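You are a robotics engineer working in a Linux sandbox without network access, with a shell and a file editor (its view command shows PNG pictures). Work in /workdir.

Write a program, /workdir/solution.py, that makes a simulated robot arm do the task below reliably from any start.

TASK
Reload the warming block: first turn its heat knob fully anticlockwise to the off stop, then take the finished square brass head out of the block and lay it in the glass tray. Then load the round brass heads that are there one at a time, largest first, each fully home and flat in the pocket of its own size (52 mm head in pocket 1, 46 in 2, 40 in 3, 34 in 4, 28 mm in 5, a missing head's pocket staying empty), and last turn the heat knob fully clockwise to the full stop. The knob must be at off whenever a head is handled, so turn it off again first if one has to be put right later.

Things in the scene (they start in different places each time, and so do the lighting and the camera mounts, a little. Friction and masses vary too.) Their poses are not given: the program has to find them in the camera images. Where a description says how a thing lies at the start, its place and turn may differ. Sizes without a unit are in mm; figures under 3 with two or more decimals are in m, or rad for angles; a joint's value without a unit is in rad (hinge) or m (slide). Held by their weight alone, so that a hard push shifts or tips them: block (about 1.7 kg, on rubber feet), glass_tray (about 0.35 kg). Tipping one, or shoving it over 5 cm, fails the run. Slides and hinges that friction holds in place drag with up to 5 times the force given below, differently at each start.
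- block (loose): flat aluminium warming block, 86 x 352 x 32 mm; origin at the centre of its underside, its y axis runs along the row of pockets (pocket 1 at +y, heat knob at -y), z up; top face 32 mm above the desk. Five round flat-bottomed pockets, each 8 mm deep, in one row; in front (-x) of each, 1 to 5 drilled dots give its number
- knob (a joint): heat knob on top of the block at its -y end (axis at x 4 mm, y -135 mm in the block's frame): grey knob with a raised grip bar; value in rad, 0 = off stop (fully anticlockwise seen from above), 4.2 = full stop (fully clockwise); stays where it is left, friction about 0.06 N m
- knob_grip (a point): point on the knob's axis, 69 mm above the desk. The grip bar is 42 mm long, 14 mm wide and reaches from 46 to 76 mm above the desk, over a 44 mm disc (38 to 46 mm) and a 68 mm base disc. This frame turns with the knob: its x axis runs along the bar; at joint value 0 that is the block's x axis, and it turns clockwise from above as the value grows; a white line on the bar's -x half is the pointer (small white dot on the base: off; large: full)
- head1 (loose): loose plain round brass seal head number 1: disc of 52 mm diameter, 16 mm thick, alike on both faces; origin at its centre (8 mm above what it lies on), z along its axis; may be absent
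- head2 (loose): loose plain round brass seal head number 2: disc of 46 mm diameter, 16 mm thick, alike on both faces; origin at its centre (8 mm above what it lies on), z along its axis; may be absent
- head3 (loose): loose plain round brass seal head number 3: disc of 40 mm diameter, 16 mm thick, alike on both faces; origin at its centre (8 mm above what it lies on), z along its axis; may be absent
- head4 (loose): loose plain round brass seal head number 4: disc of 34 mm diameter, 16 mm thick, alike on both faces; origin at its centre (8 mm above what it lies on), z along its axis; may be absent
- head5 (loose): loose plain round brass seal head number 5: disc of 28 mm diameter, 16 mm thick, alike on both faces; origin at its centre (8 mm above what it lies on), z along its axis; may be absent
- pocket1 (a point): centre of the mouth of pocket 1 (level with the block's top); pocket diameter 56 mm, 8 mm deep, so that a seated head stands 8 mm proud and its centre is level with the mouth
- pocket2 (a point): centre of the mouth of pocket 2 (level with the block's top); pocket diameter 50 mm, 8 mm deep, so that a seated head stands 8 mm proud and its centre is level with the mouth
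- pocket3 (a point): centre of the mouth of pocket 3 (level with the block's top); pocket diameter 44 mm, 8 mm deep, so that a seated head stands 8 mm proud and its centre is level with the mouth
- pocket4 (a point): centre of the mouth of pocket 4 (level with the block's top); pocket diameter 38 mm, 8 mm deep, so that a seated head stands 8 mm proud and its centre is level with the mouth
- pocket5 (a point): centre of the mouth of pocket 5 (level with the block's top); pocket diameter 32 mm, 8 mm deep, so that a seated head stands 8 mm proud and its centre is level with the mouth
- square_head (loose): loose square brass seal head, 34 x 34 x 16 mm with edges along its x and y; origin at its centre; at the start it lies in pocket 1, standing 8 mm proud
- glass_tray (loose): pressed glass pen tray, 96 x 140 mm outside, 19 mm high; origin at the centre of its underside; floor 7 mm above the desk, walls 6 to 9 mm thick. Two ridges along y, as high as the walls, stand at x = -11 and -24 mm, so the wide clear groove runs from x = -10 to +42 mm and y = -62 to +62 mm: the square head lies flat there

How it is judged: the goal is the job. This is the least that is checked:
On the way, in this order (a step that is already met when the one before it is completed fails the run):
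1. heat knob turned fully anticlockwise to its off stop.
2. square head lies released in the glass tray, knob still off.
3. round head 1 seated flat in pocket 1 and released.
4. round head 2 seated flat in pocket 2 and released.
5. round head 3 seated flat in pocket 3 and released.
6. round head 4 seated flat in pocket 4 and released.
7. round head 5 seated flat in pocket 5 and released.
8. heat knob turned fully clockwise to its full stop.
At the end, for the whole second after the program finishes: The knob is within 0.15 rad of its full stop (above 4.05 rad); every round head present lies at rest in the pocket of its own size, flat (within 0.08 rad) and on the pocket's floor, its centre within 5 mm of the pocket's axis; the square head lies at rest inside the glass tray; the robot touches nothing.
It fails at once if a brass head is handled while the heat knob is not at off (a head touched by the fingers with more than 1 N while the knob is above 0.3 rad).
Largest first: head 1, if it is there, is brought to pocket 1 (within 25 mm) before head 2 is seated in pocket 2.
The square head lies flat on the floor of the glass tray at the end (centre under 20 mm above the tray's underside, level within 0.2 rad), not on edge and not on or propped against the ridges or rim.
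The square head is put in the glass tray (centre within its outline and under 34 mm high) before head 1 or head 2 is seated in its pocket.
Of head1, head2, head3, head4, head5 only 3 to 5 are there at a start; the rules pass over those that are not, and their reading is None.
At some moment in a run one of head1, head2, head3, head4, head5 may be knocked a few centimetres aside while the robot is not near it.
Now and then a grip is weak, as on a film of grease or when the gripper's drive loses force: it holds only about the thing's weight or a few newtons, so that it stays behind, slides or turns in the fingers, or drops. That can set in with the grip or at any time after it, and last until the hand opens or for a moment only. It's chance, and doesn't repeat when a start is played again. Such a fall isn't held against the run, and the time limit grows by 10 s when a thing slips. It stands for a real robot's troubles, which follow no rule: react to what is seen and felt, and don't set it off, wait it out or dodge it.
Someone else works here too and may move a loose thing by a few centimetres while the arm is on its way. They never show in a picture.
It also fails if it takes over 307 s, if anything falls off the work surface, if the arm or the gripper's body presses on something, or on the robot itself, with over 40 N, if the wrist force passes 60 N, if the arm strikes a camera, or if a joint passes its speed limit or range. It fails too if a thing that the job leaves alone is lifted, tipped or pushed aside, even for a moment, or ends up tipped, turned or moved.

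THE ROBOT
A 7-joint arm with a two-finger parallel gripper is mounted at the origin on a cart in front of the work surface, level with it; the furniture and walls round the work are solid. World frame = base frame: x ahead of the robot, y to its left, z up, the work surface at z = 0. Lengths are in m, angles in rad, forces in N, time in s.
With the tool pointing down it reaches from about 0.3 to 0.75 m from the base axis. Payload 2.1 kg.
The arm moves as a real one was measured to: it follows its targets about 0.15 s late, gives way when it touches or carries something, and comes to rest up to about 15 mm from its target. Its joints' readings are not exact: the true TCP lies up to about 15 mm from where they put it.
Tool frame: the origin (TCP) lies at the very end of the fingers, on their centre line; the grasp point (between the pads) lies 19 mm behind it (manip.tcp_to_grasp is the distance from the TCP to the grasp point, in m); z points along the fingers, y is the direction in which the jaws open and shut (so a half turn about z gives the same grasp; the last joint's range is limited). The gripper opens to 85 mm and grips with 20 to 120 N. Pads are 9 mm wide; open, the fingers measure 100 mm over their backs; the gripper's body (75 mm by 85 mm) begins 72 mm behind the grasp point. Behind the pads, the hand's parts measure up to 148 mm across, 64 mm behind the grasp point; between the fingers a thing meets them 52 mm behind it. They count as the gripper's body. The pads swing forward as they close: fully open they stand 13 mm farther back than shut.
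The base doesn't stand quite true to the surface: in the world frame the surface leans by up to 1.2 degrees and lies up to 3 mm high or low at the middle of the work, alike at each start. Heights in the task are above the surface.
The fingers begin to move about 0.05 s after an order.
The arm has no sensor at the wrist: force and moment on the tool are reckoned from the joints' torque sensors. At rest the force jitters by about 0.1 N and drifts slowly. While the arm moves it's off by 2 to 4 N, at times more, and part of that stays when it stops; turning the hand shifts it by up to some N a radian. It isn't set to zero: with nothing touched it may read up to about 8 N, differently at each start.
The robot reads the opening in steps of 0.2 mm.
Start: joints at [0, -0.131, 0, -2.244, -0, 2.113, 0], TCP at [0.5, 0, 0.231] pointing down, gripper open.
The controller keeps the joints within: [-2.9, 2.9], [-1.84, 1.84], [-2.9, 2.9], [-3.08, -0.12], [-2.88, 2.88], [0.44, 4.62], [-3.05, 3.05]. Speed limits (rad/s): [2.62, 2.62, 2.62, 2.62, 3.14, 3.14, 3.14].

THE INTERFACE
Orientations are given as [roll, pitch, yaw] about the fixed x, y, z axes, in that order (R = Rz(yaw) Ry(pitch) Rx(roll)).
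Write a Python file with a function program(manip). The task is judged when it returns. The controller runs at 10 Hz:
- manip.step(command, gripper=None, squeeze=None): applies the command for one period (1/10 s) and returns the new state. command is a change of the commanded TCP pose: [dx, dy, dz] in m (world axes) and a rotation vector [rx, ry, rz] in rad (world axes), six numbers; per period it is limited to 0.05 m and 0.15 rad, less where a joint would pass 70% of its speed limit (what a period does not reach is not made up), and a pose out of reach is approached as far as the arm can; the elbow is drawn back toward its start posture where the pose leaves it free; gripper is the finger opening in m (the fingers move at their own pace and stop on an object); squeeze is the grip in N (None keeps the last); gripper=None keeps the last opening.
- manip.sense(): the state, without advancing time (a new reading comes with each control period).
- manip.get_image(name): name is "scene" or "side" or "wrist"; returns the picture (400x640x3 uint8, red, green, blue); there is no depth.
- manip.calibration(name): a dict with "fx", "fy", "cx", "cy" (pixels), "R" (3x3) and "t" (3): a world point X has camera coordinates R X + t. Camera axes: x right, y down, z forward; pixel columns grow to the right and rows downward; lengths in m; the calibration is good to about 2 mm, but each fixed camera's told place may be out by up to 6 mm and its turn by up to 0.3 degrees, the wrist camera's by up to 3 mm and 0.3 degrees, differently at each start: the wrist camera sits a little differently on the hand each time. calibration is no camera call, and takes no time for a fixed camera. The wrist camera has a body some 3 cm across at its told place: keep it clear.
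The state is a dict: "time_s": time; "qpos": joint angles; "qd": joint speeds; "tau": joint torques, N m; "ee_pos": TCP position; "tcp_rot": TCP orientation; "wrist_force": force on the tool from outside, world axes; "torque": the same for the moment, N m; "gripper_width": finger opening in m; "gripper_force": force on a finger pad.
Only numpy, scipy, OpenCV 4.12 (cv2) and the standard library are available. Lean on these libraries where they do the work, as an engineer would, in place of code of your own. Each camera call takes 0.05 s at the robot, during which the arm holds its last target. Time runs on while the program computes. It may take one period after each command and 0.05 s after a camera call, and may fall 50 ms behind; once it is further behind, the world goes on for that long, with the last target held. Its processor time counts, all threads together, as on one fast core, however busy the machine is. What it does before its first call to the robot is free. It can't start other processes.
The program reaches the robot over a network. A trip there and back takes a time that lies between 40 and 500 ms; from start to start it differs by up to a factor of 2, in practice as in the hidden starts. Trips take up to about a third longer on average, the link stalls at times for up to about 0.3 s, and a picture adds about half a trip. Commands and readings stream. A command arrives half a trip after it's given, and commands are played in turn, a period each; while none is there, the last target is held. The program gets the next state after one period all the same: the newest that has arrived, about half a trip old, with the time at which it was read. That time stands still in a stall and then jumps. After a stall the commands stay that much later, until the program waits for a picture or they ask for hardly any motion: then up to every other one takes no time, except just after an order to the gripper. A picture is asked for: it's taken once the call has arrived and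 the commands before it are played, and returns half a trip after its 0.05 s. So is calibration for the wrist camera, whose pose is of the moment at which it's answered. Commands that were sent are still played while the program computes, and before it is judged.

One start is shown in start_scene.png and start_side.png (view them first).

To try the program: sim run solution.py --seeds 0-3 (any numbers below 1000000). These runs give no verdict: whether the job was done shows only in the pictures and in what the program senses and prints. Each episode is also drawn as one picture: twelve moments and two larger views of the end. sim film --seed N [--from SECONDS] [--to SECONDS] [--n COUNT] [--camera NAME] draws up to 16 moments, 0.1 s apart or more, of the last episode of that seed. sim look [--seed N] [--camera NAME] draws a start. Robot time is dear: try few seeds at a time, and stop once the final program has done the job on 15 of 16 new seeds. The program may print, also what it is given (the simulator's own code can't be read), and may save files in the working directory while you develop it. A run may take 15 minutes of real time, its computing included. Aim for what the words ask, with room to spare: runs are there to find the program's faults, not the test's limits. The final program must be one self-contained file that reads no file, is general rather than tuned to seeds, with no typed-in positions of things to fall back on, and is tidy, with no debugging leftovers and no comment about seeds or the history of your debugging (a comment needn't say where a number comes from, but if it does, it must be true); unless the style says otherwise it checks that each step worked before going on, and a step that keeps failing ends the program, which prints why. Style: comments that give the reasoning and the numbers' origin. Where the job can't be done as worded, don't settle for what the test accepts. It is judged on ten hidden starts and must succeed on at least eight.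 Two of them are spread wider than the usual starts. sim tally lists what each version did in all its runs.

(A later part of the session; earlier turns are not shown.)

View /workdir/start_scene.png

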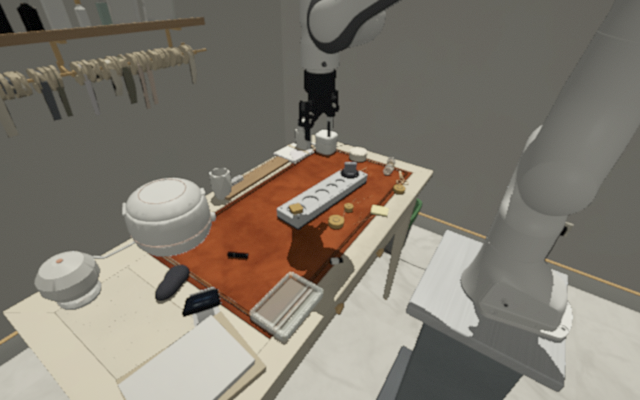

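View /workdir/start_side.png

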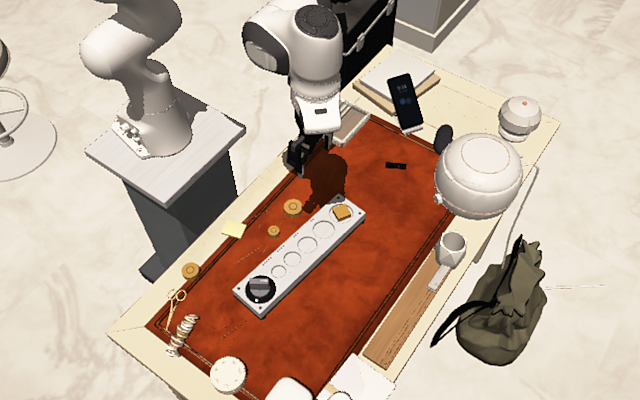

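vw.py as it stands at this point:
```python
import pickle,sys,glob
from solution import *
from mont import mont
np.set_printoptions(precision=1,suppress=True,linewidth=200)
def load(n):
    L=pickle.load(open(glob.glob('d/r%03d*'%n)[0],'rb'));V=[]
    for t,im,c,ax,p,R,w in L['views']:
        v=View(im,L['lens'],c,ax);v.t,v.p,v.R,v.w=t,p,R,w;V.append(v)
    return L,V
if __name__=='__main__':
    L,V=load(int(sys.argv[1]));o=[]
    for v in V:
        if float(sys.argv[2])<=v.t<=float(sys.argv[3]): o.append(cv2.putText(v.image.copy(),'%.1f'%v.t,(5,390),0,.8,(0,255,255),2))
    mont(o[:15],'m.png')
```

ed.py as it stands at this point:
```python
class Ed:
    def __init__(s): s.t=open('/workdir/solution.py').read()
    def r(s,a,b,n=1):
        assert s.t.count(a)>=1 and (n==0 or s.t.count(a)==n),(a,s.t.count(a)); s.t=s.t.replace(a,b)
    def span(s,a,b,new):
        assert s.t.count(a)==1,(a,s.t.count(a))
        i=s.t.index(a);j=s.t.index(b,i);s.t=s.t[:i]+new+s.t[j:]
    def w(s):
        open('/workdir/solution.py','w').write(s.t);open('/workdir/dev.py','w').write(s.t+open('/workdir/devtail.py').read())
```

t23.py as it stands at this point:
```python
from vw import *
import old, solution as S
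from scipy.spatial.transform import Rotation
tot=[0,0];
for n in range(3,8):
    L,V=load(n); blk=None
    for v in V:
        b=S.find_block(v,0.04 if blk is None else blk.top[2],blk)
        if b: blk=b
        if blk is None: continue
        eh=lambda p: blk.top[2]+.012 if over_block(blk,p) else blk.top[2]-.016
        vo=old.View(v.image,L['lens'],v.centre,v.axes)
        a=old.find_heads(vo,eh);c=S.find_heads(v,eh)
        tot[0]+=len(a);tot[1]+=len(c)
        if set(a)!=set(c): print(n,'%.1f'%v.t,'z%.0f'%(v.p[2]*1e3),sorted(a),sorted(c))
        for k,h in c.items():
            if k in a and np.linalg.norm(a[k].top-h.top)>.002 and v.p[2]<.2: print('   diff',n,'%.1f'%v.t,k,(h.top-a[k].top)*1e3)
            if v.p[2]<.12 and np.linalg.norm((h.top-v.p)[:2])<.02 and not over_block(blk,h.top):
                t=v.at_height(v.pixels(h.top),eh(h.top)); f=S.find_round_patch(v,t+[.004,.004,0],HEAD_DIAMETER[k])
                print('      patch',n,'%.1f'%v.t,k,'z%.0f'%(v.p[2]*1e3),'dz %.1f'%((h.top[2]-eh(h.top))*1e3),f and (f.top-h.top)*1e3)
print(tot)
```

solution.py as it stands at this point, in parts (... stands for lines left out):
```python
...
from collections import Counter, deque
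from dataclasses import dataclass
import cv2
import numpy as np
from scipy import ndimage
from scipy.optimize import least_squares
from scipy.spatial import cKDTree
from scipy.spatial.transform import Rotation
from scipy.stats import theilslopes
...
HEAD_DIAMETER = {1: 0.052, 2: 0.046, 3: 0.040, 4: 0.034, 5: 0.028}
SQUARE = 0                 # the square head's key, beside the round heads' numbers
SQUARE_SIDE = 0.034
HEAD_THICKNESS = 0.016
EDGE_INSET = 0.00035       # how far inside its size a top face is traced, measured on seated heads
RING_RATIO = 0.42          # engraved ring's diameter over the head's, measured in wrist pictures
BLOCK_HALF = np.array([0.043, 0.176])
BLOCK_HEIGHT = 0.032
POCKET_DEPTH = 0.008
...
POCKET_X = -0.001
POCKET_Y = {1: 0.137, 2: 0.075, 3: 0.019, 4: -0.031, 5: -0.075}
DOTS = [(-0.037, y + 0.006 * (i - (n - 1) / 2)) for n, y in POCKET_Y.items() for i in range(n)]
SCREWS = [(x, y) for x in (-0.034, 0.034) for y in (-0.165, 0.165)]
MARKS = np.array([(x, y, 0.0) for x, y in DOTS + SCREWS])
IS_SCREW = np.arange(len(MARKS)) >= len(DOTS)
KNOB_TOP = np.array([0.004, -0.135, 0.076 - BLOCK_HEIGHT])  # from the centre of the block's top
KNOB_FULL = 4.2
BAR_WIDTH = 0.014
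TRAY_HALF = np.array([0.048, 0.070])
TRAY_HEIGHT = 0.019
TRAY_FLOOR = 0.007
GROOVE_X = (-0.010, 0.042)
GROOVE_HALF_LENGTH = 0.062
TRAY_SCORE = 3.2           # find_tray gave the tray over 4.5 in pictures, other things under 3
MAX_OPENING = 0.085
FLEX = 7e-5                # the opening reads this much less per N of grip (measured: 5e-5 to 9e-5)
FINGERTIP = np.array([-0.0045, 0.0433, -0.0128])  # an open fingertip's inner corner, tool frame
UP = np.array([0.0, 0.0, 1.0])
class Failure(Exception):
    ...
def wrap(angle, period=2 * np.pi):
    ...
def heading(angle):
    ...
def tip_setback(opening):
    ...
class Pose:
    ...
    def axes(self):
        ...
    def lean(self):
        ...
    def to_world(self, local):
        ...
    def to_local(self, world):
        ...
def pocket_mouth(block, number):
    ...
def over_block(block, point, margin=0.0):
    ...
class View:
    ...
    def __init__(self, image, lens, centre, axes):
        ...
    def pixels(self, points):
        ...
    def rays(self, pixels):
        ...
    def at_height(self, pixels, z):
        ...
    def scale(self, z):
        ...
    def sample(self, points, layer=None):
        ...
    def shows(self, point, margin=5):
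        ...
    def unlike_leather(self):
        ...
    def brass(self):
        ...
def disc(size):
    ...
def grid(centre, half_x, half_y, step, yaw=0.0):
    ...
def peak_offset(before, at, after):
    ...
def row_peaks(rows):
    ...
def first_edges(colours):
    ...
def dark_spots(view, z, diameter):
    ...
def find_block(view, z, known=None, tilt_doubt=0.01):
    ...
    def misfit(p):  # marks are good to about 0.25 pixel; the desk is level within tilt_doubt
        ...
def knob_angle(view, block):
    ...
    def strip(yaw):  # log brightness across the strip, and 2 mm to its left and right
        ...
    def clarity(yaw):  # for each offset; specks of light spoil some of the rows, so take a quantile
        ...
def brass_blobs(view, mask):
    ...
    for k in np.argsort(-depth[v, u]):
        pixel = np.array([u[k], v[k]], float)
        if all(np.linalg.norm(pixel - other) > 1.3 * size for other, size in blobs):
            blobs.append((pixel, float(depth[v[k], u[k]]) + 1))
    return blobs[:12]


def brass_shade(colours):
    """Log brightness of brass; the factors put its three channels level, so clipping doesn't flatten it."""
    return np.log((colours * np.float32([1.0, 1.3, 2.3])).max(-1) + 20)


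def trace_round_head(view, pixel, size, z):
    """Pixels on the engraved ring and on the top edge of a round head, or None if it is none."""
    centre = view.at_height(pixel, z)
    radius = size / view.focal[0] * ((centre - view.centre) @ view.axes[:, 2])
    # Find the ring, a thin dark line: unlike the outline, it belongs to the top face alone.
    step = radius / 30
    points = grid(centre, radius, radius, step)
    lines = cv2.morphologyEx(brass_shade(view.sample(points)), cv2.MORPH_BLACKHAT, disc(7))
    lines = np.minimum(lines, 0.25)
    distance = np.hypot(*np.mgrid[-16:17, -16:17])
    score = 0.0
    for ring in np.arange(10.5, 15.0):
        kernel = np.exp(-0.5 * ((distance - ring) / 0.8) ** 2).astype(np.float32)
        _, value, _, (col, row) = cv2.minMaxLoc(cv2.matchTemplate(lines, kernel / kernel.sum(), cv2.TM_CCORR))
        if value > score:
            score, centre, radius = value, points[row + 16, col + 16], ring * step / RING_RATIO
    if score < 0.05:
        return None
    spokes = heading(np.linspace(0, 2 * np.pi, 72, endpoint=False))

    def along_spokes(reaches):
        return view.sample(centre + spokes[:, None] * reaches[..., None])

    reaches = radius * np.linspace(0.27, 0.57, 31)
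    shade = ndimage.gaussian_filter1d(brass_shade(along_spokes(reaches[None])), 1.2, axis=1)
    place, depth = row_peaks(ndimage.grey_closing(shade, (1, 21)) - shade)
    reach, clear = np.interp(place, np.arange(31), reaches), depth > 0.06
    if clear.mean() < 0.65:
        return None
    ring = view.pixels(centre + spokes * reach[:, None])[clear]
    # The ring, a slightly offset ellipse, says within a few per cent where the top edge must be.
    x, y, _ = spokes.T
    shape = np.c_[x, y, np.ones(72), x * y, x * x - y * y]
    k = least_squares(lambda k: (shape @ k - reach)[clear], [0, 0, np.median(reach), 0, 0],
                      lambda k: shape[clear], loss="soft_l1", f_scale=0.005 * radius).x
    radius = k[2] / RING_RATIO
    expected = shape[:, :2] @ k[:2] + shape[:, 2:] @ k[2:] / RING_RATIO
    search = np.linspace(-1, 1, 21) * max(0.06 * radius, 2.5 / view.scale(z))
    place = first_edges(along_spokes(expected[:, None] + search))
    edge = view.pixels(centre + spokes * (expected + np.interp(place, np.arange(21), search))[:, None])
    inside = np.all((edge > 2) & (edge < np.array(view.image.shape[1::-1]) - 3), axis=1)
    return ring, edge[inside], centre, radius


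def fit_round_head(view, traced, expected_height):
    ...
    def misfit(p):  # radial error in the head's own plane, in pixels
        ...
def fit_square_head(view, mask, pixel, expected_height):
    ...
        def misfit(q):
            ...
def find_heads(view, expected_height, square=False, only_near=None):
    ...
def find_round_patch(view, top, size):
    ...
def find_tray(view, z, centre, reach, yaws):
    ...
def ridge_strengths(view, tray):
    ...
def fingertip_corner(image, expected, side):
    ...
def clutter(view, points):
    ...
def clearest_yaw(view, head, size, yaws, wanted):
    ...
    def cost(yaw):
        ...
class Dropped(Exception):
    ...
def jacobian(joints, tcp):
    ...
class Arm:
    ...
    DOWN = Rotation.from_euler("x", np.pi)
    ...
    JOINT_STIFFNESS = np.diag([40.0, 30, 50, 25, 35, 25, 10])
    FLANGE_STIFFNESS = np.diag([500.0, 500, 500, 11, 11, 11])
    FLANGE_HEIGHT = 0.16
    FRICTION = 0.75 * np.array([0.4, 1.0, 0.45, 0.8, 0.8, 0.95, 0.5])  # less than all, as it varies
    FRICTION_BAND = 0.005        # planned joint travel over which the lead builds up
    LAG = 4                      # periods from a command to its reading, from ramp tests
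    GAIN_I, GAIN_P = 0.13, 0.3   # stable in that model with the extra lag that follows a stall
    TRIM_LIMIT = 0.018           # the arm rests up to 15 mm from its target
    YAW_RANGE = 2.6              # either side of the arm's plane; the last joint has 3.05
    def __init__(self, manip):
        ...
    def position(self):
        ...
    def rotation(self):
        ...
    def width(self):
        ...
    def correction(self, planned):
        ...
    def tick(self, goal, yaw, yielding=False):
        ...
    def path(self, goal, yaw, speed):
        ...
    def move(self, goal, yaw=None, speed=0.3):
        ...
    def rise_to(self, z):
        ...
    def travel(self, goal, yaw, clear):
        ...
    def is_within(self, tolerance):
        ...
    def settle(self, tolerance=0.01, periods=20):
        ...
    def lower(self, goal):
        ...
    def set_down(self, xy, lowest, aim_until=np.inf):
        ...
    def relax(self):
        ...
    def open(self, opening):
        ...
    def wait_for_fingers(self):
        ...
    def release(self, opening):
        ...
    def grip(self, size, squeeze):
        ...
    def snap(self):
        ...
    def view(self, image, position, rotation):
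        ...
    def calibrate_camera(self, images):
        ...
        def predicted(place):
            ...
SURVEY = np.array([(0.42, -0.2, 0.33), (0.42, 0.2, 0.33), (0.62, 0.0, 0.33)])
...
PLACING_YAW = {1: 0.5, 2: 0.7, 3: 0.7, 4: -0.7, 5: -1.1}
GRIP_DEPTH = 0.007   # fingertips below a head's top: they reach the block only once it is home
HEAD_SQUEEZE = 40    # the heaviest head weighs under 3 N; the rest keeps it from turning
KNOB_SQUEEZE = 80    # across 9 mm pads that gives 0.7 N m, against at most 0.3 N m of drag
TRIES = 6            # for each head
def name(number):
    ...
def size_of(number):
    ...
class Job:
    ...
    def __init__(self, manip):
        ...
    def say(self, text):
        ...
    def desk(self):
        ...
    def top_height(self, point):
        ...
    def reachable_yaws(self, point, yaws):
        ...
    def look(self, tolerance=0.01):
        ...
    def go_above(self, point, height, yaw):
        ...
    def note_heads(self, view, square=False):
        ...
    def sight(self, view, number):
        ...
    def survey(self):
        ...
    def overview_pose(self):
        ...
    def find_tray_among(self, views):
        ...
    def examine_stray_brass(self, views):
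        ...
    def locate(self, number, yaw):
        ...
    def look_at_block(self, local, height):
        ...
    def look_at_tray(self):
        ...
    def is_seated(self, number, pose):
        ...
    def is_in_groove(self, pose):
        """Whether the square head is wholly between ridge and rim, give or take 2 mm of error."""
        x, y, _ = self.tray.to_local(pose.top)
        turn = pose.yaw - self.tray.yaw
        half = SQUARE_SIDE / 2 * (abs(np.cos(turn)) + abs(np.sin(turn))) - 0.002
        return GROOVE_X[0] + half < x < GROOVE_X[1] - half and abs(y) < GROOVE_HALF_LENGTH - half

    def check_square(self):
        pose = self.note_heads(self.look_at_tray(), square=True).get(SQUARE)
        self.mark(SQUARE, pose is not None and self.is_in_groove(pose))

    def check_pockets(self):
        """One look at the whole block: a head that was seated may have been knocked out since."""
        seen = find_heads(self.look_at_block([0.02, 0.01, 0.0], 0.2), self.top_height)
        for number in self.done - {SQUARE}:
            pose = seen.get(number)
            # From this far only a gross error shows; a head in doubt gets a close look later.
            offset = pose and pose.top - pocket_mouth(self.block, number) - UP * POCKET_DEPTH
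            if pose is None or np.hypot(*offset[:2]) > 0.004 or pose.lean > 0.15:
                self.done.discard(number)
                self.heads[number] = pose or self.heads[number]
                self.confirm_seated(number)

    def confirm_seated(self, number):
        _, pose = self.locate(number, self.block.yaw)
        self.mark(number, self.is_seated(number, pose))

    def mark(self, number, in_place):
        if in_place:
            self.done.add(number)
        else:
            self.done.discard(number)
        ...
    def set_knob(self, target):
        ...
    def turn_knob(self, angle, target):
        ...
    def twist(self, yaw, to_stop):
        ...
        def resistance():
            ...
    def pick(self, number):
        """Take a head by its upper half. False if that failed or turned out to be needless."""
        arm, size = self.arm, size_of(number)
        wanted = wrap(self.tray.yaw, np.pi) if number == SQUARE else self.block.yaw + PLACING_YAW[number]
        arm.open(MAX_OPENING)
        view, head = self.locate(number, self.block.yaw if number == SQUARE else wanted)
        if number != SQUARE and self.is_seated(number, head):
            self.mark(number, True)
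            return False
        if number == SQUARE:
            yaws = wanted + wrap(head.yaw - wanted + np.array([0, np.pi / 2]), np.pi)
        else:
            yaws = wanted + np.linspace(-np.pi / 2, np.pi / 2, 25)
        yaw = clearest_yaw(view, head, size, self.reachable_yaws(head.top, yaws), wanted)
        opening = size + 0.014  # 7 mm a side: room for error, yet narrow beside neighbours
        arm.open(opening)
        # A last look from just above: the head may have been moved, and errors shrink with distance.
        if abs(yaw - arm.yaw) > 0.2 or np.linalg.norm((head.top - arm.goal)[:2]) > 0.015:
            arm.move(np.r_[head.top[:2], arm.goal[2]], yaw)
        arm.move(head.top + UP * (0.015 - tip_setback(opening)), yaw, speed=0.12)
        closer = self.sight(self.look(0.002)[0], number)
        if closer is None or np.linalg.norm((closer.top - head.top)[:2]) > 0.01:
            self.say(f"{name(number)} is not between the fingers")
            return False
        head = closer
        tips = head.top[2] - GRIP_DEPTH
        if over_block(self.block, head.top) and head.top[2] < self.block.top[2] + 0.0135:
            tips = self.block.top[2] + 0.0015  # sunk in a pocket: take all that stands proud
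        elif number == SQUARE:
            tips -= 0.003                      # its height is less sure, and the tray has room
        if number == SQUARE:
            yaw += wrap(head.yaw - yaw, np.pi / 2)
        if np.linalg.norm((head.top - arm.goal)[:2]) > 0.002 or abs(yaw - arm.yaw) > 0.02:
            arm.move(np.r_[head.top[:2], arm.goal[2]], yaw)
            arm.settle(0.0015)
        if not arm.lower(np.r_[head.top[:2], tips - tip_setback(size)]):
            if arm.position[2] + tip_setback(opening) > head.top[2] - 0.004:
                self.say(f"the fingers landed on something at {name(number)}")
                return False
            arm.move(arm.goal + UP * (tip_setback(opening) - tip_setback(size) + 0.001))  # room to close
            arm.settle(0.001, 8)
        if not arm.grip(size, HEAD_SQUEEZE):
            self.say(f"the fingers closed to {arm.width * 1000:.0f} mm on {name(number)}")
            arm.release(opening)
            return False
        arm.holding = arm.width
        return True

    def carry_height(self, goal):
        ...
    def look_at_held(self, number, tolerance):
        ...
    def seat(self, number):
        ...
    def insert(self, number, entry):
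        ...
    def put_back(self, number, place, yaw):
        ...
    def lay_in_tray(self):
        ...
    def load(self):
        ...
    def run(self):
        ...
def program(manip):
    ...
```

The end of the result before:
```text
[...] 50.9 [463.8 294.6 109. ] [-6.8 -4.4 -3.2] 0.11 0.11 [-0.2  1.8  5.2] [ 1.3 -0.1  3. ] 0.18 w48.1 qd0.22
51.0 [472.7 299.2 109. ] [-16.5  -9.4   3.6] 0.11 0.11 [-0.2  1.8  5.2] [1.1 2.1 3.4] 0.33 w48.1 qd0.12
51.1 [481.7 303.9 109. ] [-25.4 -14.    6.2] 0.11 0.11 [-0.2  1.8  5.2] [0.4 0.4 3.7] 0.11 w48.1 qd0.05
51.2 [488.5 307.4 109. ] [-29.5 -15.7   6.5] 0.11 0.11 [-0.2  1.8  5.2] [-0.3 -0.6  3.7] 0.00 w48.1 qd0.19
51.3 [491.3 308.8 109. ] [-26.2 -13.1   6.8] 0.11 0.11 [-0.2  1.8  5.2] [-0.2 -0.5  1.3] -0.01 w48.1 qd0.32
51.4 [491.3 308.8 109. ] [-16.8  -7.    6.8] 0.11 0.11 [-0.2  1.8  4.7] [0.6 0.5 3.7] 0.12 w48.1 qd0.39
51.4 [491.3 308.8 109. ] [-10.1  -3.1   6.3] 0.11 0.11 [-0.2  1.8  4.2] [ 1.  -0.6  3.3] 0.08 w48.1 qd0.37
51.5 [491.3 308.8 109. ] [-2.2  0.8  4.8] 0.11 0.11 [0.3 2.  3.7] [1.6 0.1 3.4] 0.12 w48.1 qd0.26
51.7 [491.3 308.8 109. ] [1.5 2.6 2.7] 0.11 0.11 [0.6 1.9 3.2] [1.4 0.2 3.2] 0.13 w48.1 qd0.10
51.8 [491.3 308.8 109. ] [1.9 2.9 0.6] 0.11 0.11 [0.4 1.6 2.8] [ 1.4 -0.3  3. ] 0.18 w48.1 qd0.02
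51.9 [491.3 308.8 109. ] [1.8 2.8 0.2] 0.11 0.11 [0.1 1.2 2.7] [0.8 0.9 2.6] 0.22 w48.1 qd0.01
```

```bash
cd /workdir && cat > t24.py <<'E'
from vw import *
import old
o=[]
for n,t in ((3,54.0),(3,141.0),(7,81.9),(7,101.0),(7,189.8),(5,105.9)):
    L,V=load(n);v=min(V,key=lambda v:abs(v.t-t));vo=old.View(v.image,L['lens'],v.centre,v.axes)
    o+=[v.image,np.dstack([vo.brass()*255,v.brass()*255,v.brass()*0])]
mont(o,'m.png')
E
python3 t24.py
```

View /workdir/m.png

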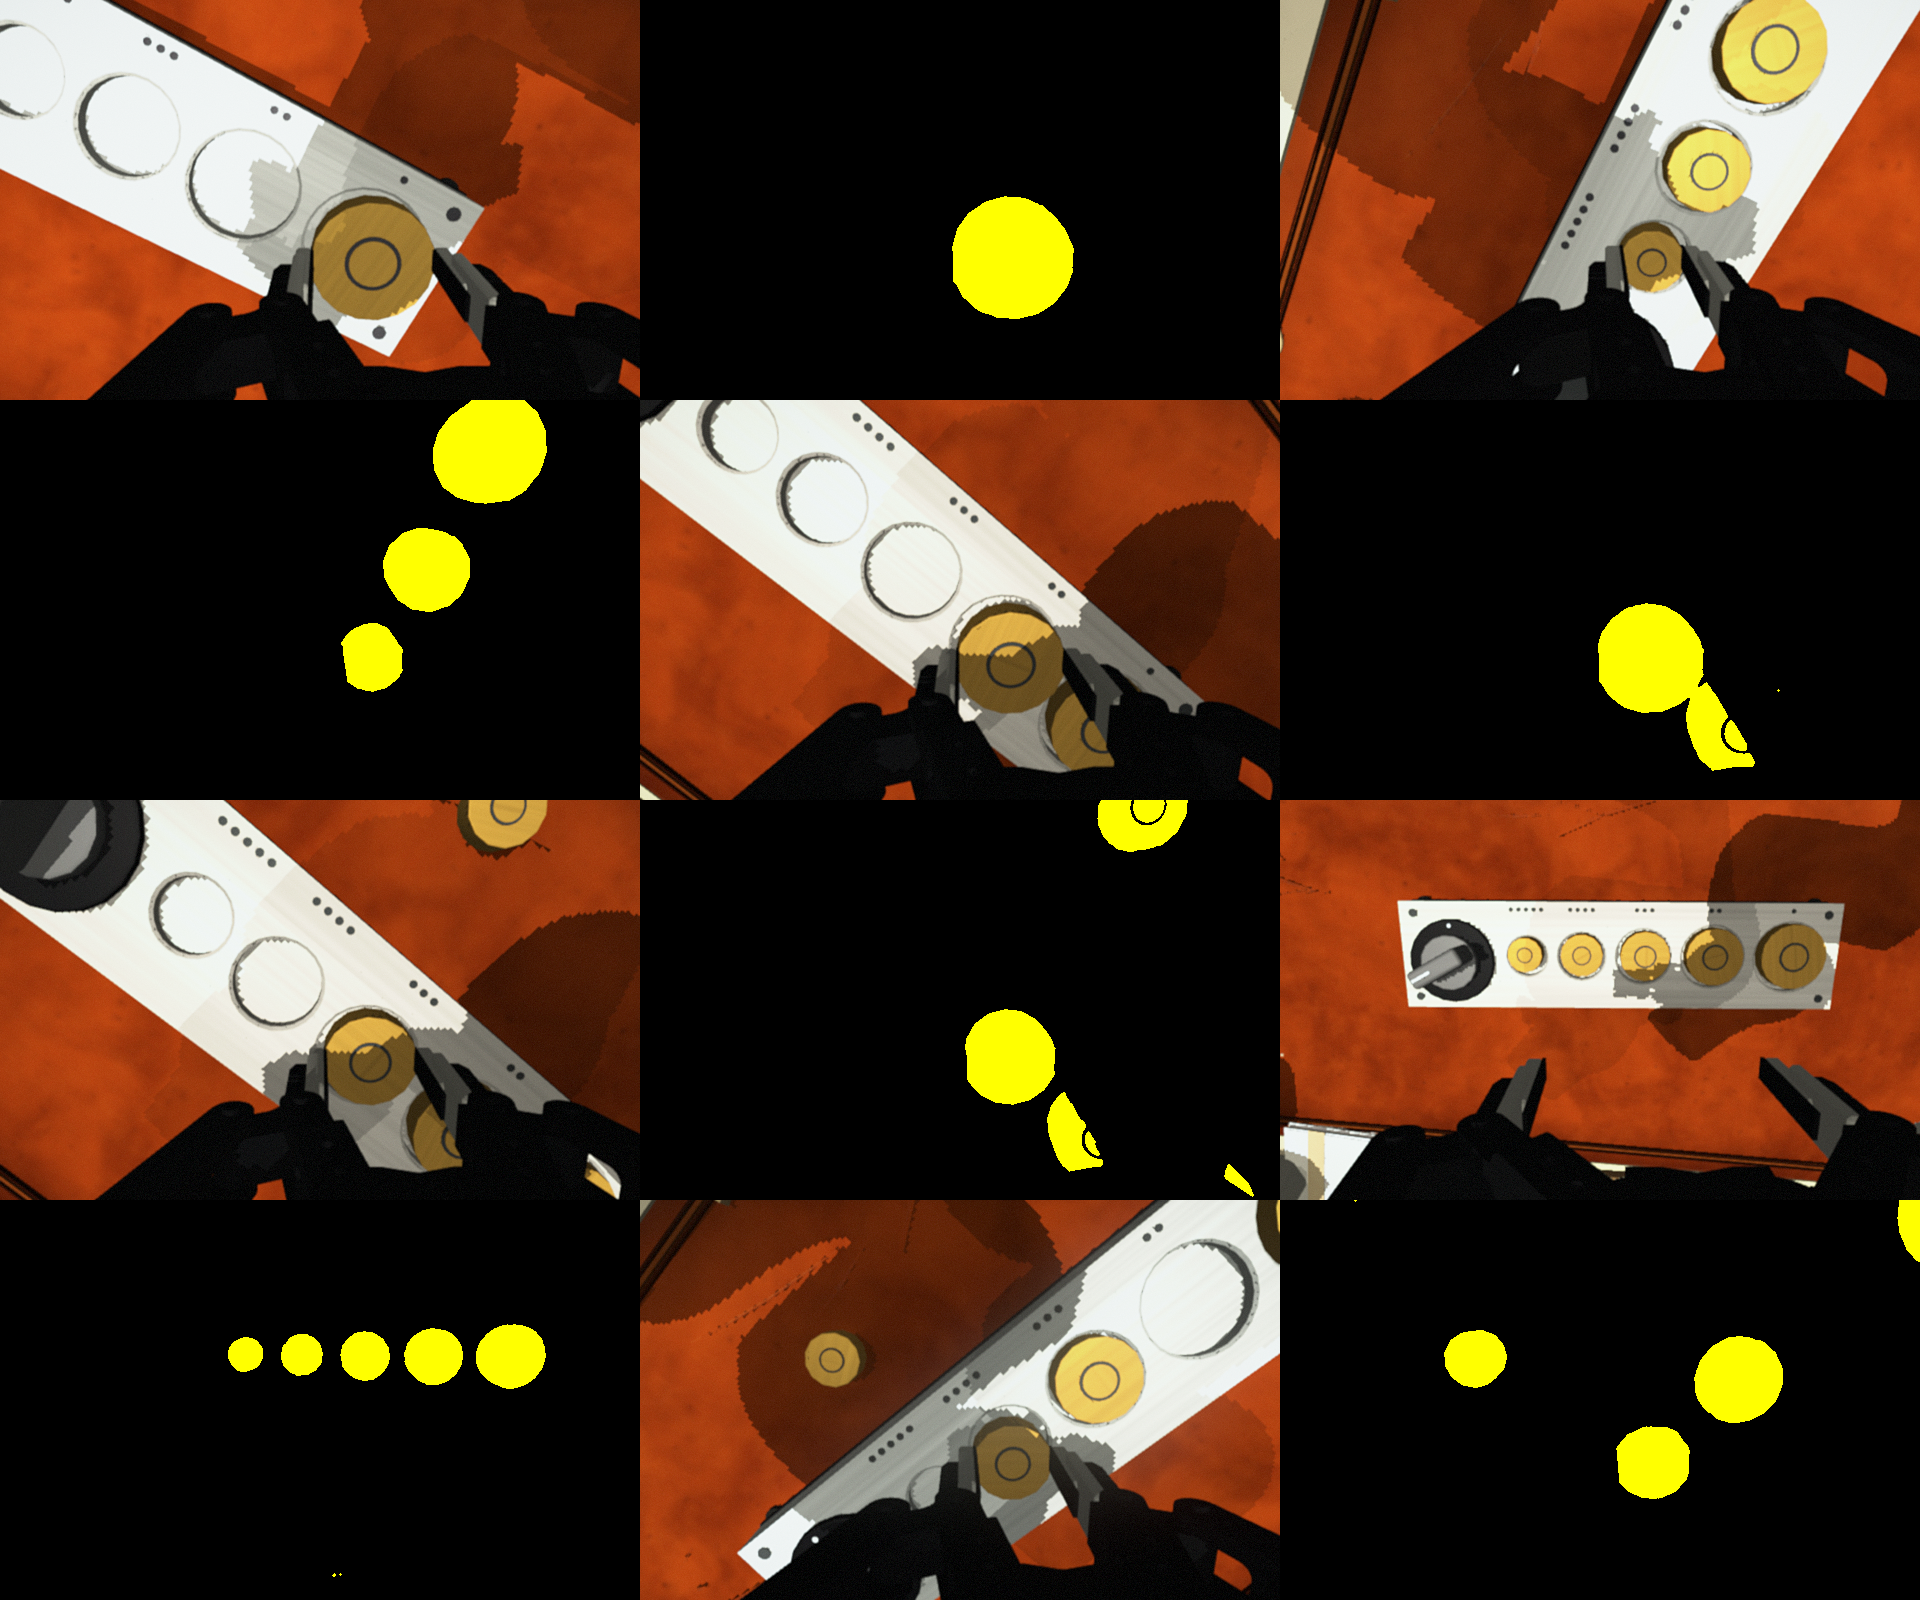

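```bash
cd /workdir && cat > e31.py <<'E'
from ed import Ed
e=Ed()
e.span('def brass_shade(','def trace_round_head(','''def brass_shade(colours):
    """Log brightness of brass. Its red clips when its blue is near 100; blue carries on from there."""
    return np.log(colours[..., 0] + 2.5 * np.maximum(colours[..., 2] - 100, 0) + 20)


''')
e.w()
E
python3 e31.py; python3 t23.py | grep -v patch
```

```text
4 89.5 z110 [] [3]
4 94.1 z106 [] [3]
6 131.4 z34 [] [5]
6 136.6 z35 [] [5]
6 141.5 z34 [] [5]
6 146.5 z34 [] [5]
6 151.4 z34 [] [5]
6 157.2 z36 [] [5]
[423, 431]
```

```bash
cd /workdir && cat > e32.py <<'E'
from ed import Ed
e=Ed()
e.span('    def check_square(self):','    def check_pockets','''    def is_in_place(self, number, pose):
        return self.is_in_groove(pose) if number == SQUARE else self.is_seated(number, pose)

    def check_square(self):
        pose = self.note_heads(self.look_at_tray(), square=True).get(SQUARE)
        if pose is not None and self.is_in_groove(pose):
            self.mark(SQUARE, True)
        else:
            self.confirm(SQUARE)

''')
e.r("self.confirm_seated(number)","self.confirm(number)")
e.r('''    def confirm_seated(self, number):
        _, pose = self.locate(number, self.block.yaw)
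        self.mark(number, self.is_seated(number, pose))
''','''    def confirm(self, number):
        """Settle a doubt about a head with a close look at it."""
        _, pose = self.locate(number, self.block.yaw)
        self.mark(number, self.is_in_place(number, pose))
''')
e.r("if number != SQUARE and self.is_seated(number, head):","if self.is_in_place(number, head):")
e.w()
E
python3 e32.py
cat > inj.py <<'E'

# ---- injected drops
_t2=Arm.tick; _I={'n':0,'done':set(),'plan':None}
def _tick2(self,*a,**k):
    j=_L.get('job')
    if j and self.holding and j.heads:
        if _I['plan'] is None:
            rg=np.random.default_rng(int(_L['views'][0][1].sum()));ns=sorted(set(j.heads)-{0});rg.shuffle(ns)
            _I['plan']={ns[0]:rg.uniform(.02,.06),ns[1]:rg.uniform(.06,.12)}
            if rg.random()<.6: _I['plan'][0]=rg.uniform(.05,.15)
            print('plan',_I['plan'])
        n=min(set(j.heads)-j.done);tg=j.tray.top if n==0 else pocket_mouth(j.block,n)
        if n in _I['plan'] and n not in _I['done'] and np.linalg.norm((self.position-tg)[:2])<_I['plan'][n]+.03 and self.position[2]>j.desk+.05:
            _I['done'].add(n);_I['n']=3;self.order={'gripper':self.width+.012};print('   INJECT drop',n,'t=%.1f'%self.state['time_s'])
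    if _I['n']:
        _I['n']-=1
        if _I['n']==0: self.order={'gripper':0.0}
    _t2(self,*a,**k)
Arm.tick=_tick2
E
cat dev.py inj.py > devi.py; sim run devi.py --seeds 104-107
```

```text
seed 104: ran (71.43 s, 0.52 s of it while the program computed)
  peaks (forces smoothed over 0.04 s; joint_speed as a share of its limit): {'wrist_N': 7.52, 'joint_speed': 0.39}; upsets: ['head1 knocked at 28.1 s']
  printed:
    cam True [-2.3 -1.4 -0.1]
     11.2 s  found the block, the tray and heads [1, 2, 4, 5]
     13.7 s  the knob is at 2.72 rad
          grip t=22.0 size 14 w 10.1 f 81 [ 1.2 -0.7  0.2]
     28.9 s  the knob is at 0.00 rad
          groove [ 241.8 -215.3   19.6] -0.23
          grip t=34.3 size 34 w 31.0 f 40 [-0.3  0.4  1.6]
    plan {5: 0.044512947156081215, 1: 0.11255787461477422, 0: 0.09324418020650835}
     34.8 s  the square head slipped out of the fingers
          groove [ 240.7 -217.3   23.1] -0.22
     38.0 s  the square head is not between the fingers
          groove [ 240.1 -217.4   24.7] -0.22
          grip t=44.2 size 34 w 31.2 f 41 [-0.3  0.1  1.1]
       INJECT drop 0 t=46.4
     47.0 s  the square head slipped out of the fingers
          groove [117.7  21.4  -6.3] 0.14
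          grip t=56.7 size 34 w 33.2 f 11 [-0.4 -0.2  0.8]
     57.2 s  the square head slipped out of the fingers
          groove [118.2  20.6  -6.9] 0.16
     63.9 s  the square head is not between the fingers
          groove [118.   20.7  -6.8] 0.16
     70.1 s  the square head is not between the fingers
     70.1 s  stopped: the square head is still not in its place after 6 tries
    level [19.6 26.8 -0. ]
    d/r008.pkl.416
seed 105: ran (156.05 s, 1.17 s of it while the program computed)
  peaks (forces smoothed over 0.04 s; joint_speed as a share of its limit): {'wrist_N': 9.88, 'joint_speed': 0.4}; upsets: ['head2 knocked at 28.2 s', 'glass_tray was moved 29 mm at 32.8 s']
  printed:
    cam True [-0.2  1.9 -0.3]
     11.4 s  found the block, the tray and heads [1, 2, 5]
     14.2 s  the knob is at 2.31 rad
          grip t=19.7 size 14 w 10.1 f 80 [2.4 0.3 0.3]
     26.0 s  the knob is at -0.02 rad
          groove [  73.7 -232.4   20.2] 0.03
          grip t=31.3 size 34 w 31.2 f 40 [ 0.4 -0.6  2. ]
    plan {2: 0.03841514793946807, 1: 0.10069206245855883, 0: 0.07224335670605118}
       INJECT drop 0 t=33.2
     33.8 s  the square head slipped out of the fingers
          groove [ 98.2 -14.9  -8.7] 0.59
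          grip t=39.3 size 34 w 31.3 f 42 [0.8 1.2 1.6]
          set_down t=46.6 from 34.8 to 13.8 above lowest [2.3 0.8]
          groove [ 16.4 -13.7   8. ] -0.0
     49.6 s  the square head is in its place
          grip t=56.3 size 52 w 48.7 f 43 [0.4 0.1 1.6]
       INJECT drop 1 t=57.1
     57.6 s  head 1 slipped out of the fingers
          grip t=65.0 size 52 w 48.5 f 43 [ 0.4 -0.2  1.5]
          held t=67.5 1 [ 0.3  0.2 -8.7] [ 6.  27.9] to pocket [  0.8   0.7 -41.4]
          held t=68.5 1 [ 0.3  0.2 -8.6] [-2.1 16. ] to pocket [  0.5  -0.3 -25.1]
          set_down t=70.9 from 19.1 to 2.1 above lowest [-0.2  0.4]
          held t=71.1 1 [ 0.3  0.3 -8.7] [-1.3 21.4] to pocket [ 0.6 -0.7 -8.8]
          seated? 1 [-0.4  1.5 -0.9] [-7.8 16.9]
     73.1 s  head 1 is in its place
          grip t=82.1 size 46 w 42.6 f 41 [-0.2  0.4  1.5]
       INJECT drop 2 t=84.5
     85.0 s  head 2 slipped out of the fingers
          seated? 2 [15.4 -6.8  8.5] [-17.   23.2]
          grip t=94.4 size 46 w 42.6 f 41 [-0.2  0.9  1.3]
          held t=96.9 2 [-0.4  0.1 -7.4] [-6.5 30.9] to pocket [  0.9   1.6 -42.6]
          held t=99.6 2 [-0.6  0.2 -7.9] [-0.6 24.7] to pocket [ -0.1  -0.4 -23.8]
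          set_down t=102.5 from 17.8 to 2.5 above lowest [-0.7  0.2]
          held t=102.7 2 [-0.3  0.1 -7.5] [ 7.5 -0.5] to pocket [ 0.8 -0.7 -6.9]
          seated? 2 [-0.7  0.8  0.1] [-1.8 16.3]
    104.9 s  head 2 is in its place
          grip t=114.4 size 28 w 24.3 f 39 [-0.5  0.2  1.3]
          held t=117.0 5 [ 1.5  0.3 -5.6] [-15.   30.6] to pocket [ -2.2   2.8 -68.2]
          held t=118.6 5 [ 1.3  0.3 -6.1] [ 3.  25.7] to pocket [  1.9  -0.6 -27.3]
          held t=119.7 5 [ 1.4  0.3 -5.7] [-5.9 29.5] to pocket [  0.   -0.  -26.5]
          set_down t=121.8 from 20.5 to -0.0 above lowest [0. 0.]
          held t=122.0 5 [ 1.5  0.3 -5.7] [ 4.1 22.2] to pocket [ 0.2 -0.  -6.5]
          seated? 5 [-0.3  0.6 -1. ] [ 5.3 36.2]
    124.3 s  head 5 is in its place
    128.6 s  the knob is at -0.02 rad
          grip t=132.0 size 14 w 9.9 f 80 [ 1.  -0.3  1.6]
          grip t=140.8 size 14 w 10.1 f 80 [-0.8 -1.4  1.1]
    148.0 s  the knob is at 4.21 rad
          groove [ 17.  -14.5   4.3] -0.0
    152.0 s  the square head is in its place
    154.6 s  finished
    level [23.7 40.5 -0. ]
    d/r009.pkl.342
seed 106: ran (206.42 s, 1.27 s of it while the program computed)
  peaks (forces smoothed over 0.04 s; joint_speed as a share of its limit): {'wrist_N': 12.73, 'joint_speed': 0.52}; upsets: ['head2 knocked at 43.7 s']
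  printed:
    cam True [-0.6 -0.4  0. ]
     11.0 s  found the block, the tray and heads [1, 2, 3, 4, 5]
     13.7 s  the knob is at 2.81 rad
          grip t=20.6 size 14 w 10.1 f 81 [ 0.5 -1.  -0.8]
     27.5 s  the knob is at -0.00 rad
          groove [ 282.6 -188.4   19.1] -0.2
          grip t=35.7 size 34 w 31.0 f 40 [-0.3  0.5  1.5]
    plan {5: 0.03213353090061134, 4: 0.10894371063152997}
          set_down t=43.9 from 34.2 to 9.5 above lowest [2.6 1.9]
          groove [ 19.4 -12.1   0. ] -0.01
     47.2 s  the square head is in its place
          grip t=59.6 size 52 w 48.5 f 42 [-0.3 -0.4  1.3]
          held t=63.7 1 [ 0.5  0.2 -9.1] [-30.5  14.6] to pocket [ -2.1   0.7 -42.3]
          held t=65.3 1 [ 0.6  0.2 -8.6] [-45.8  12.2] to pocket [ -0.    0.3 -25.5]
          set_down t=67.9 from 19.5 to 2.2 above lowest [-0.3 -0.1]
          held t=68.1 1 [ 0.5  0.2 -8.8] [-30.8   1.4] to pocket [ 0.4 -0.5 -8.3]
          seated? 1 [-0.8  0.3 -0.3] [11.   9.4]
     69.9 s  head 1 is in its place
          grip t=81.3 size 46 w 0.0 f 0 [-1.5 -0.9  0.9]
     81.3 s  the fingers closed to 0 mm on head 2
          grip t=91.7 size 46 w 42.6 f 43 [1.2 0.5 1.3]
          held t=95.5 2 [ 0.2  0.2 -8.1] [-12.    4.2] to pocket [ -0.6  -1.7 -73.9]
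          held t=97.2 2 [-0.   0.2 -8.7] [-17.7  23.4] to pocket [  0.3   0.2 -26.6]
          set_down t=99.6 from 20.6 to 2.0 above lowest [-0.  -0.4]
          held t=99.7 2 [ 0.1  0.2 -8.6] [  5.8 -10.9] to pocket [-0.1 -0.  -7.8]
          seated? 2 [-0.1  0.  -0.4] [-7.7  7.9]
    101.6 s  head 2 is in its place
          grip t=108.9 size 40 w 36.3 f 40 [0.7 0.1 2.1]
          held t=111.6 3 [ 0.1  0.2 -6.5] [0.5 6.2] to pocket [ -3.2  -2.6 -34.9]
          held t=112.8 3 [ 0.2  0.1 -6.4] [17.2 -1.2] to pocket [  0.2  -2.5 -26.2]
          held t=113.5 3 [ 0.1  0.2 -6.5] [ 9.6 17.2] to pocket [  0.4  -0.9 -26. ]
          set_down t=116.1 from 20.0 to 1.7 above lowest [0.1 0.3]
          held t=116.3 3 [ 0.1  0.2 -6.4] [-17.4   3.2] to pocket [-0.  -0.8 -7.6]
          seated? 3 [-0.1  0.7  0.2] [-7.7 19. ]
    118.5 s  head 3 is in its place
          grip t=125.0 size 34 w 32.4 f 13 [1.5 0.4 2.3]
       INJECT drop 4 t=127.0
    127.7 s  head 4 slipped out of the fingers
    129.3 s  head 4 is not where it was: searching
          grip t=138.2 size 34 w 29.6 f 40 [1.2 0.1 1.4]
    141.2 s  head 4 cannot be lined up in this grip
          set_down t=146.6 from 28.0 to 4.5 above lowest [ 2.5 -0.4]
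          grip t=152.6 size 34 w 29.9 f 40 [ 1.4 -0.2  2. ]
    156.1 s  head 4 cannot be lined up in this grip
          set_down t=161.5 from 28.2 to 5.0 above lowest [ 2.3 -0.3]
          grip t=167.4 size 34 w 29.4 f 40 [1.4 0.1 2.3]
    170.6 s  head 4 cannot be lined up in this grip
          set_down t=175.7 from 28.1 to 6.7 above lowest [ 4.  -0.3]
          grip t=181.7 size 34 w 29.4 f 40 [1.2 0.1 2.3]
    184.9 s  head 4 cannot be lined up in this grip
          set_down t=190.2 from 28.0 to 5.9 above lowest [ 3.  -0.3]
          grip t=196.0 size 34 w 30.2 f 40 [ 1.4 -0.2  1.9]
    199.1 s  head 4 cannot be lined up in this grip
          set_down t=204.5 from 28.3 to 6.0 above lowest [ 3.9 -0.5]
    205.0 s  stopped: head 4 is still not in its place after 6 tries
    level [26.5 31.2 -0. ]
    d/r011.pkl.900
seed 107: ran (180.18 s, 1.76 s of it while the program computed)
  peaks (forces smoothed over 0.04 s; joint_speed as a share of its limit): {'wrist_N': 10.05, 'joint_speed': 0.4}; upsets: ['head2 knocked at 49.7 s']
  printed:
    cam True [-0.7 -0.  -1.9]
     11.1 s  found the block, the tray and heads [1, 2, 3, 4, 5]
     13.7 s  the knob is at 1.36 rad
          grip t=18.1 size 14 w 10.1 f 80 [1.3 0.1 0.3]
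     23.7 s  the knob is at -0.01 rad
          groove [ 260.6 -239.    17.5] 0.73
          grip t=29.5 size 34 w 30.8 f 40 [ 0.9 -0.5  1. ]
    plan {1: 0.042489436069220676, 2: 0.08335413538343349}
          set_down t=37.1 from 34.6 to 9.1 above lowest [2.1 1.2]
          groove [ 19.4 -13.8   0. ] 0.01
     40.4 s  the square head is in its place
          grip t=47.0 size 52 w 48.5 f 42 [-0.1  0.8  1.7]
       INJECT drop 1 t=48.5
     49.0 s  head 1 slipped out of the fingers
          grip t=58.1 size 52 w 48.5 f 42 [-0.  -1.1  1.5]
          held t=61.4 1 [ 1.1  0.2 -8.8] [ -9.4 -14.3] to pocket [ -3.5  -0.9 -43.1]
          held t=63.7 1 [ 1.1  0.2 -8.7] [-26.7  21.9] to pocket [  1.3   0.4 -27.6]
          set_down t=66.4 from 21.6 to 2.7 above lowest [0.  0.7]
          held t=66.6 1 [ 1.   0.2 -8.9] [-41.  10.] to pocket [-0.1 -1.3 -8.6]
          seated? 1 [-0.   1.1  0. ] [-23.1  -2.2]
     68.4 s  head 1 is in its place
          grip t=74.9 size 46 w 42.5 f 41 [1.3 0.2 1.8]
       INJECT drop 2 t=76.4
     76.9 s  head 2 slipped out of the fingers
          grip t=85.4 size 46 w 42.6 f 41 [-0.6 -0.1  1.2]
          held t=87.9 2 [ 0.5  0.1 -7.7] [-10.5  12.3] to pocket [ -3.6   0.9 -39.8]
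          held t=90.3 2 [ 0.6  0.1 -7.4] [-8.2 11.6] to pocket [  1.   -0.7 -26.5]
          set_down t=93.3 from 20.5 to 2.2 above lowest [1.6 0.6]
          held t=93.5 2 [ 0.4  0.2 -8. ] [-29.   -6.4] to pocket [-1.5 -0.7 -8.9]
          seated? 2 [ 1.8  0.8 -0.3] [-1.4 -3.7]
     95.4 s  head 2 is in its place
          grip t=103.1 size 40 w 36.6 f 40 [-0.3 -0.   1.1]
          held t=106.3 3 [ 0.5  0.2 -7. ] [-4. 14.] to pocket [ -2.4  -3.3 -37. ]
          held t=107.5 3 [ 0.6  0.1 -6.5] [-0.6 21.8] to pocket [  0.6  -0.  -26. ]
          set_down t=110.1 from 20.0 to 0.9 above lowest [-0.3  0.2]
          held t=110.3 3 [ 0.4  0.2 -7.4] [-20.4 -19.2] to pocket [ 0.5 -0.2 -7.7]
          seated? 3 [-0.8  0.1  0.1] [ 2.9 15.5]
    112.2 s  head 3 is in its place
          grip t=120.3 size 34 w 30.2 f 40 [-0.6  0.6  1.7]
          held t=123.5 4 [ 2.3  0.1 -4.9] [ 2.6 12.8] to pocket [ -2.6   2.2 -39.2]
          held t=126.1 4 [ 2.   0.2 -5.5] [-1.5 24.7] to pocket [  1.6   0.6 -27. ]
          set_down t=129.1 from 21.0 to 2.3 above lowest [ 1.4 -0.2]
          held t=129.3 4 [ 2.1  0.2 -5.5] [-3.5 23.4] to pocket [-1.4 -0.2 -8.5]
          seated? 4 [ 1.5 -0.1 -1. ] [ 31.1 -26.5]
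    131.2 s  head 4 is in its place
          grip t=137.1 size 28 w 24.0 f 39 [0.8 0.4 0.1]
          held t=139.9 5 [ 3.3  0.3 -6.5] [  8.3 -14.3] to pocket [ -4.7   3.4 -69.2]
          held t=141.4 5 [ 3.3  0.3 -6.4] [13.8 30. ] to pocket [  0.8  -0.9 -26.4]
          set_down t=144.4 from 20.4 to 1.0 above lowest [-0.1  0.4]
          held t=144.7 5 [ 3.5  0.2 -5.9] [14.8 -5. ] to pocket [ 0.  -0.4 -6.7]
          seated? 5 [-0.   0.7 -1.9] [ 37.6 -26. ]
    146.8 s  head 5 is in its place
    150.9 s  the knob is at -0.01 rad
          grip t=154.2 size 14 w 10.1 f 80 [ 0.7 -0.3  0.5]
          grip t=164.1 size 14 w 10.1 f 81 [2.2 0.3 0.9]
    171.0 s  the knob is at 4.20 rad
          groove [ 19.2 -14.    0. ] 0.01
    175.2 s  the square head is in its place
    178.7 s  finished
    level [25.9 31.3 -0. ]
    d/r010.pkl.534
seed 104 drawn, picture: /workdir/pics/film_17_104.png
seed 105 drawn, picture: /workdir/pics/film_17_105.png
seed 106 drawn, picture: /workdir/pics/film_17_106.png
seed 107 drawn, picture: /workdir/pics/film_17_107.png
4 run
```

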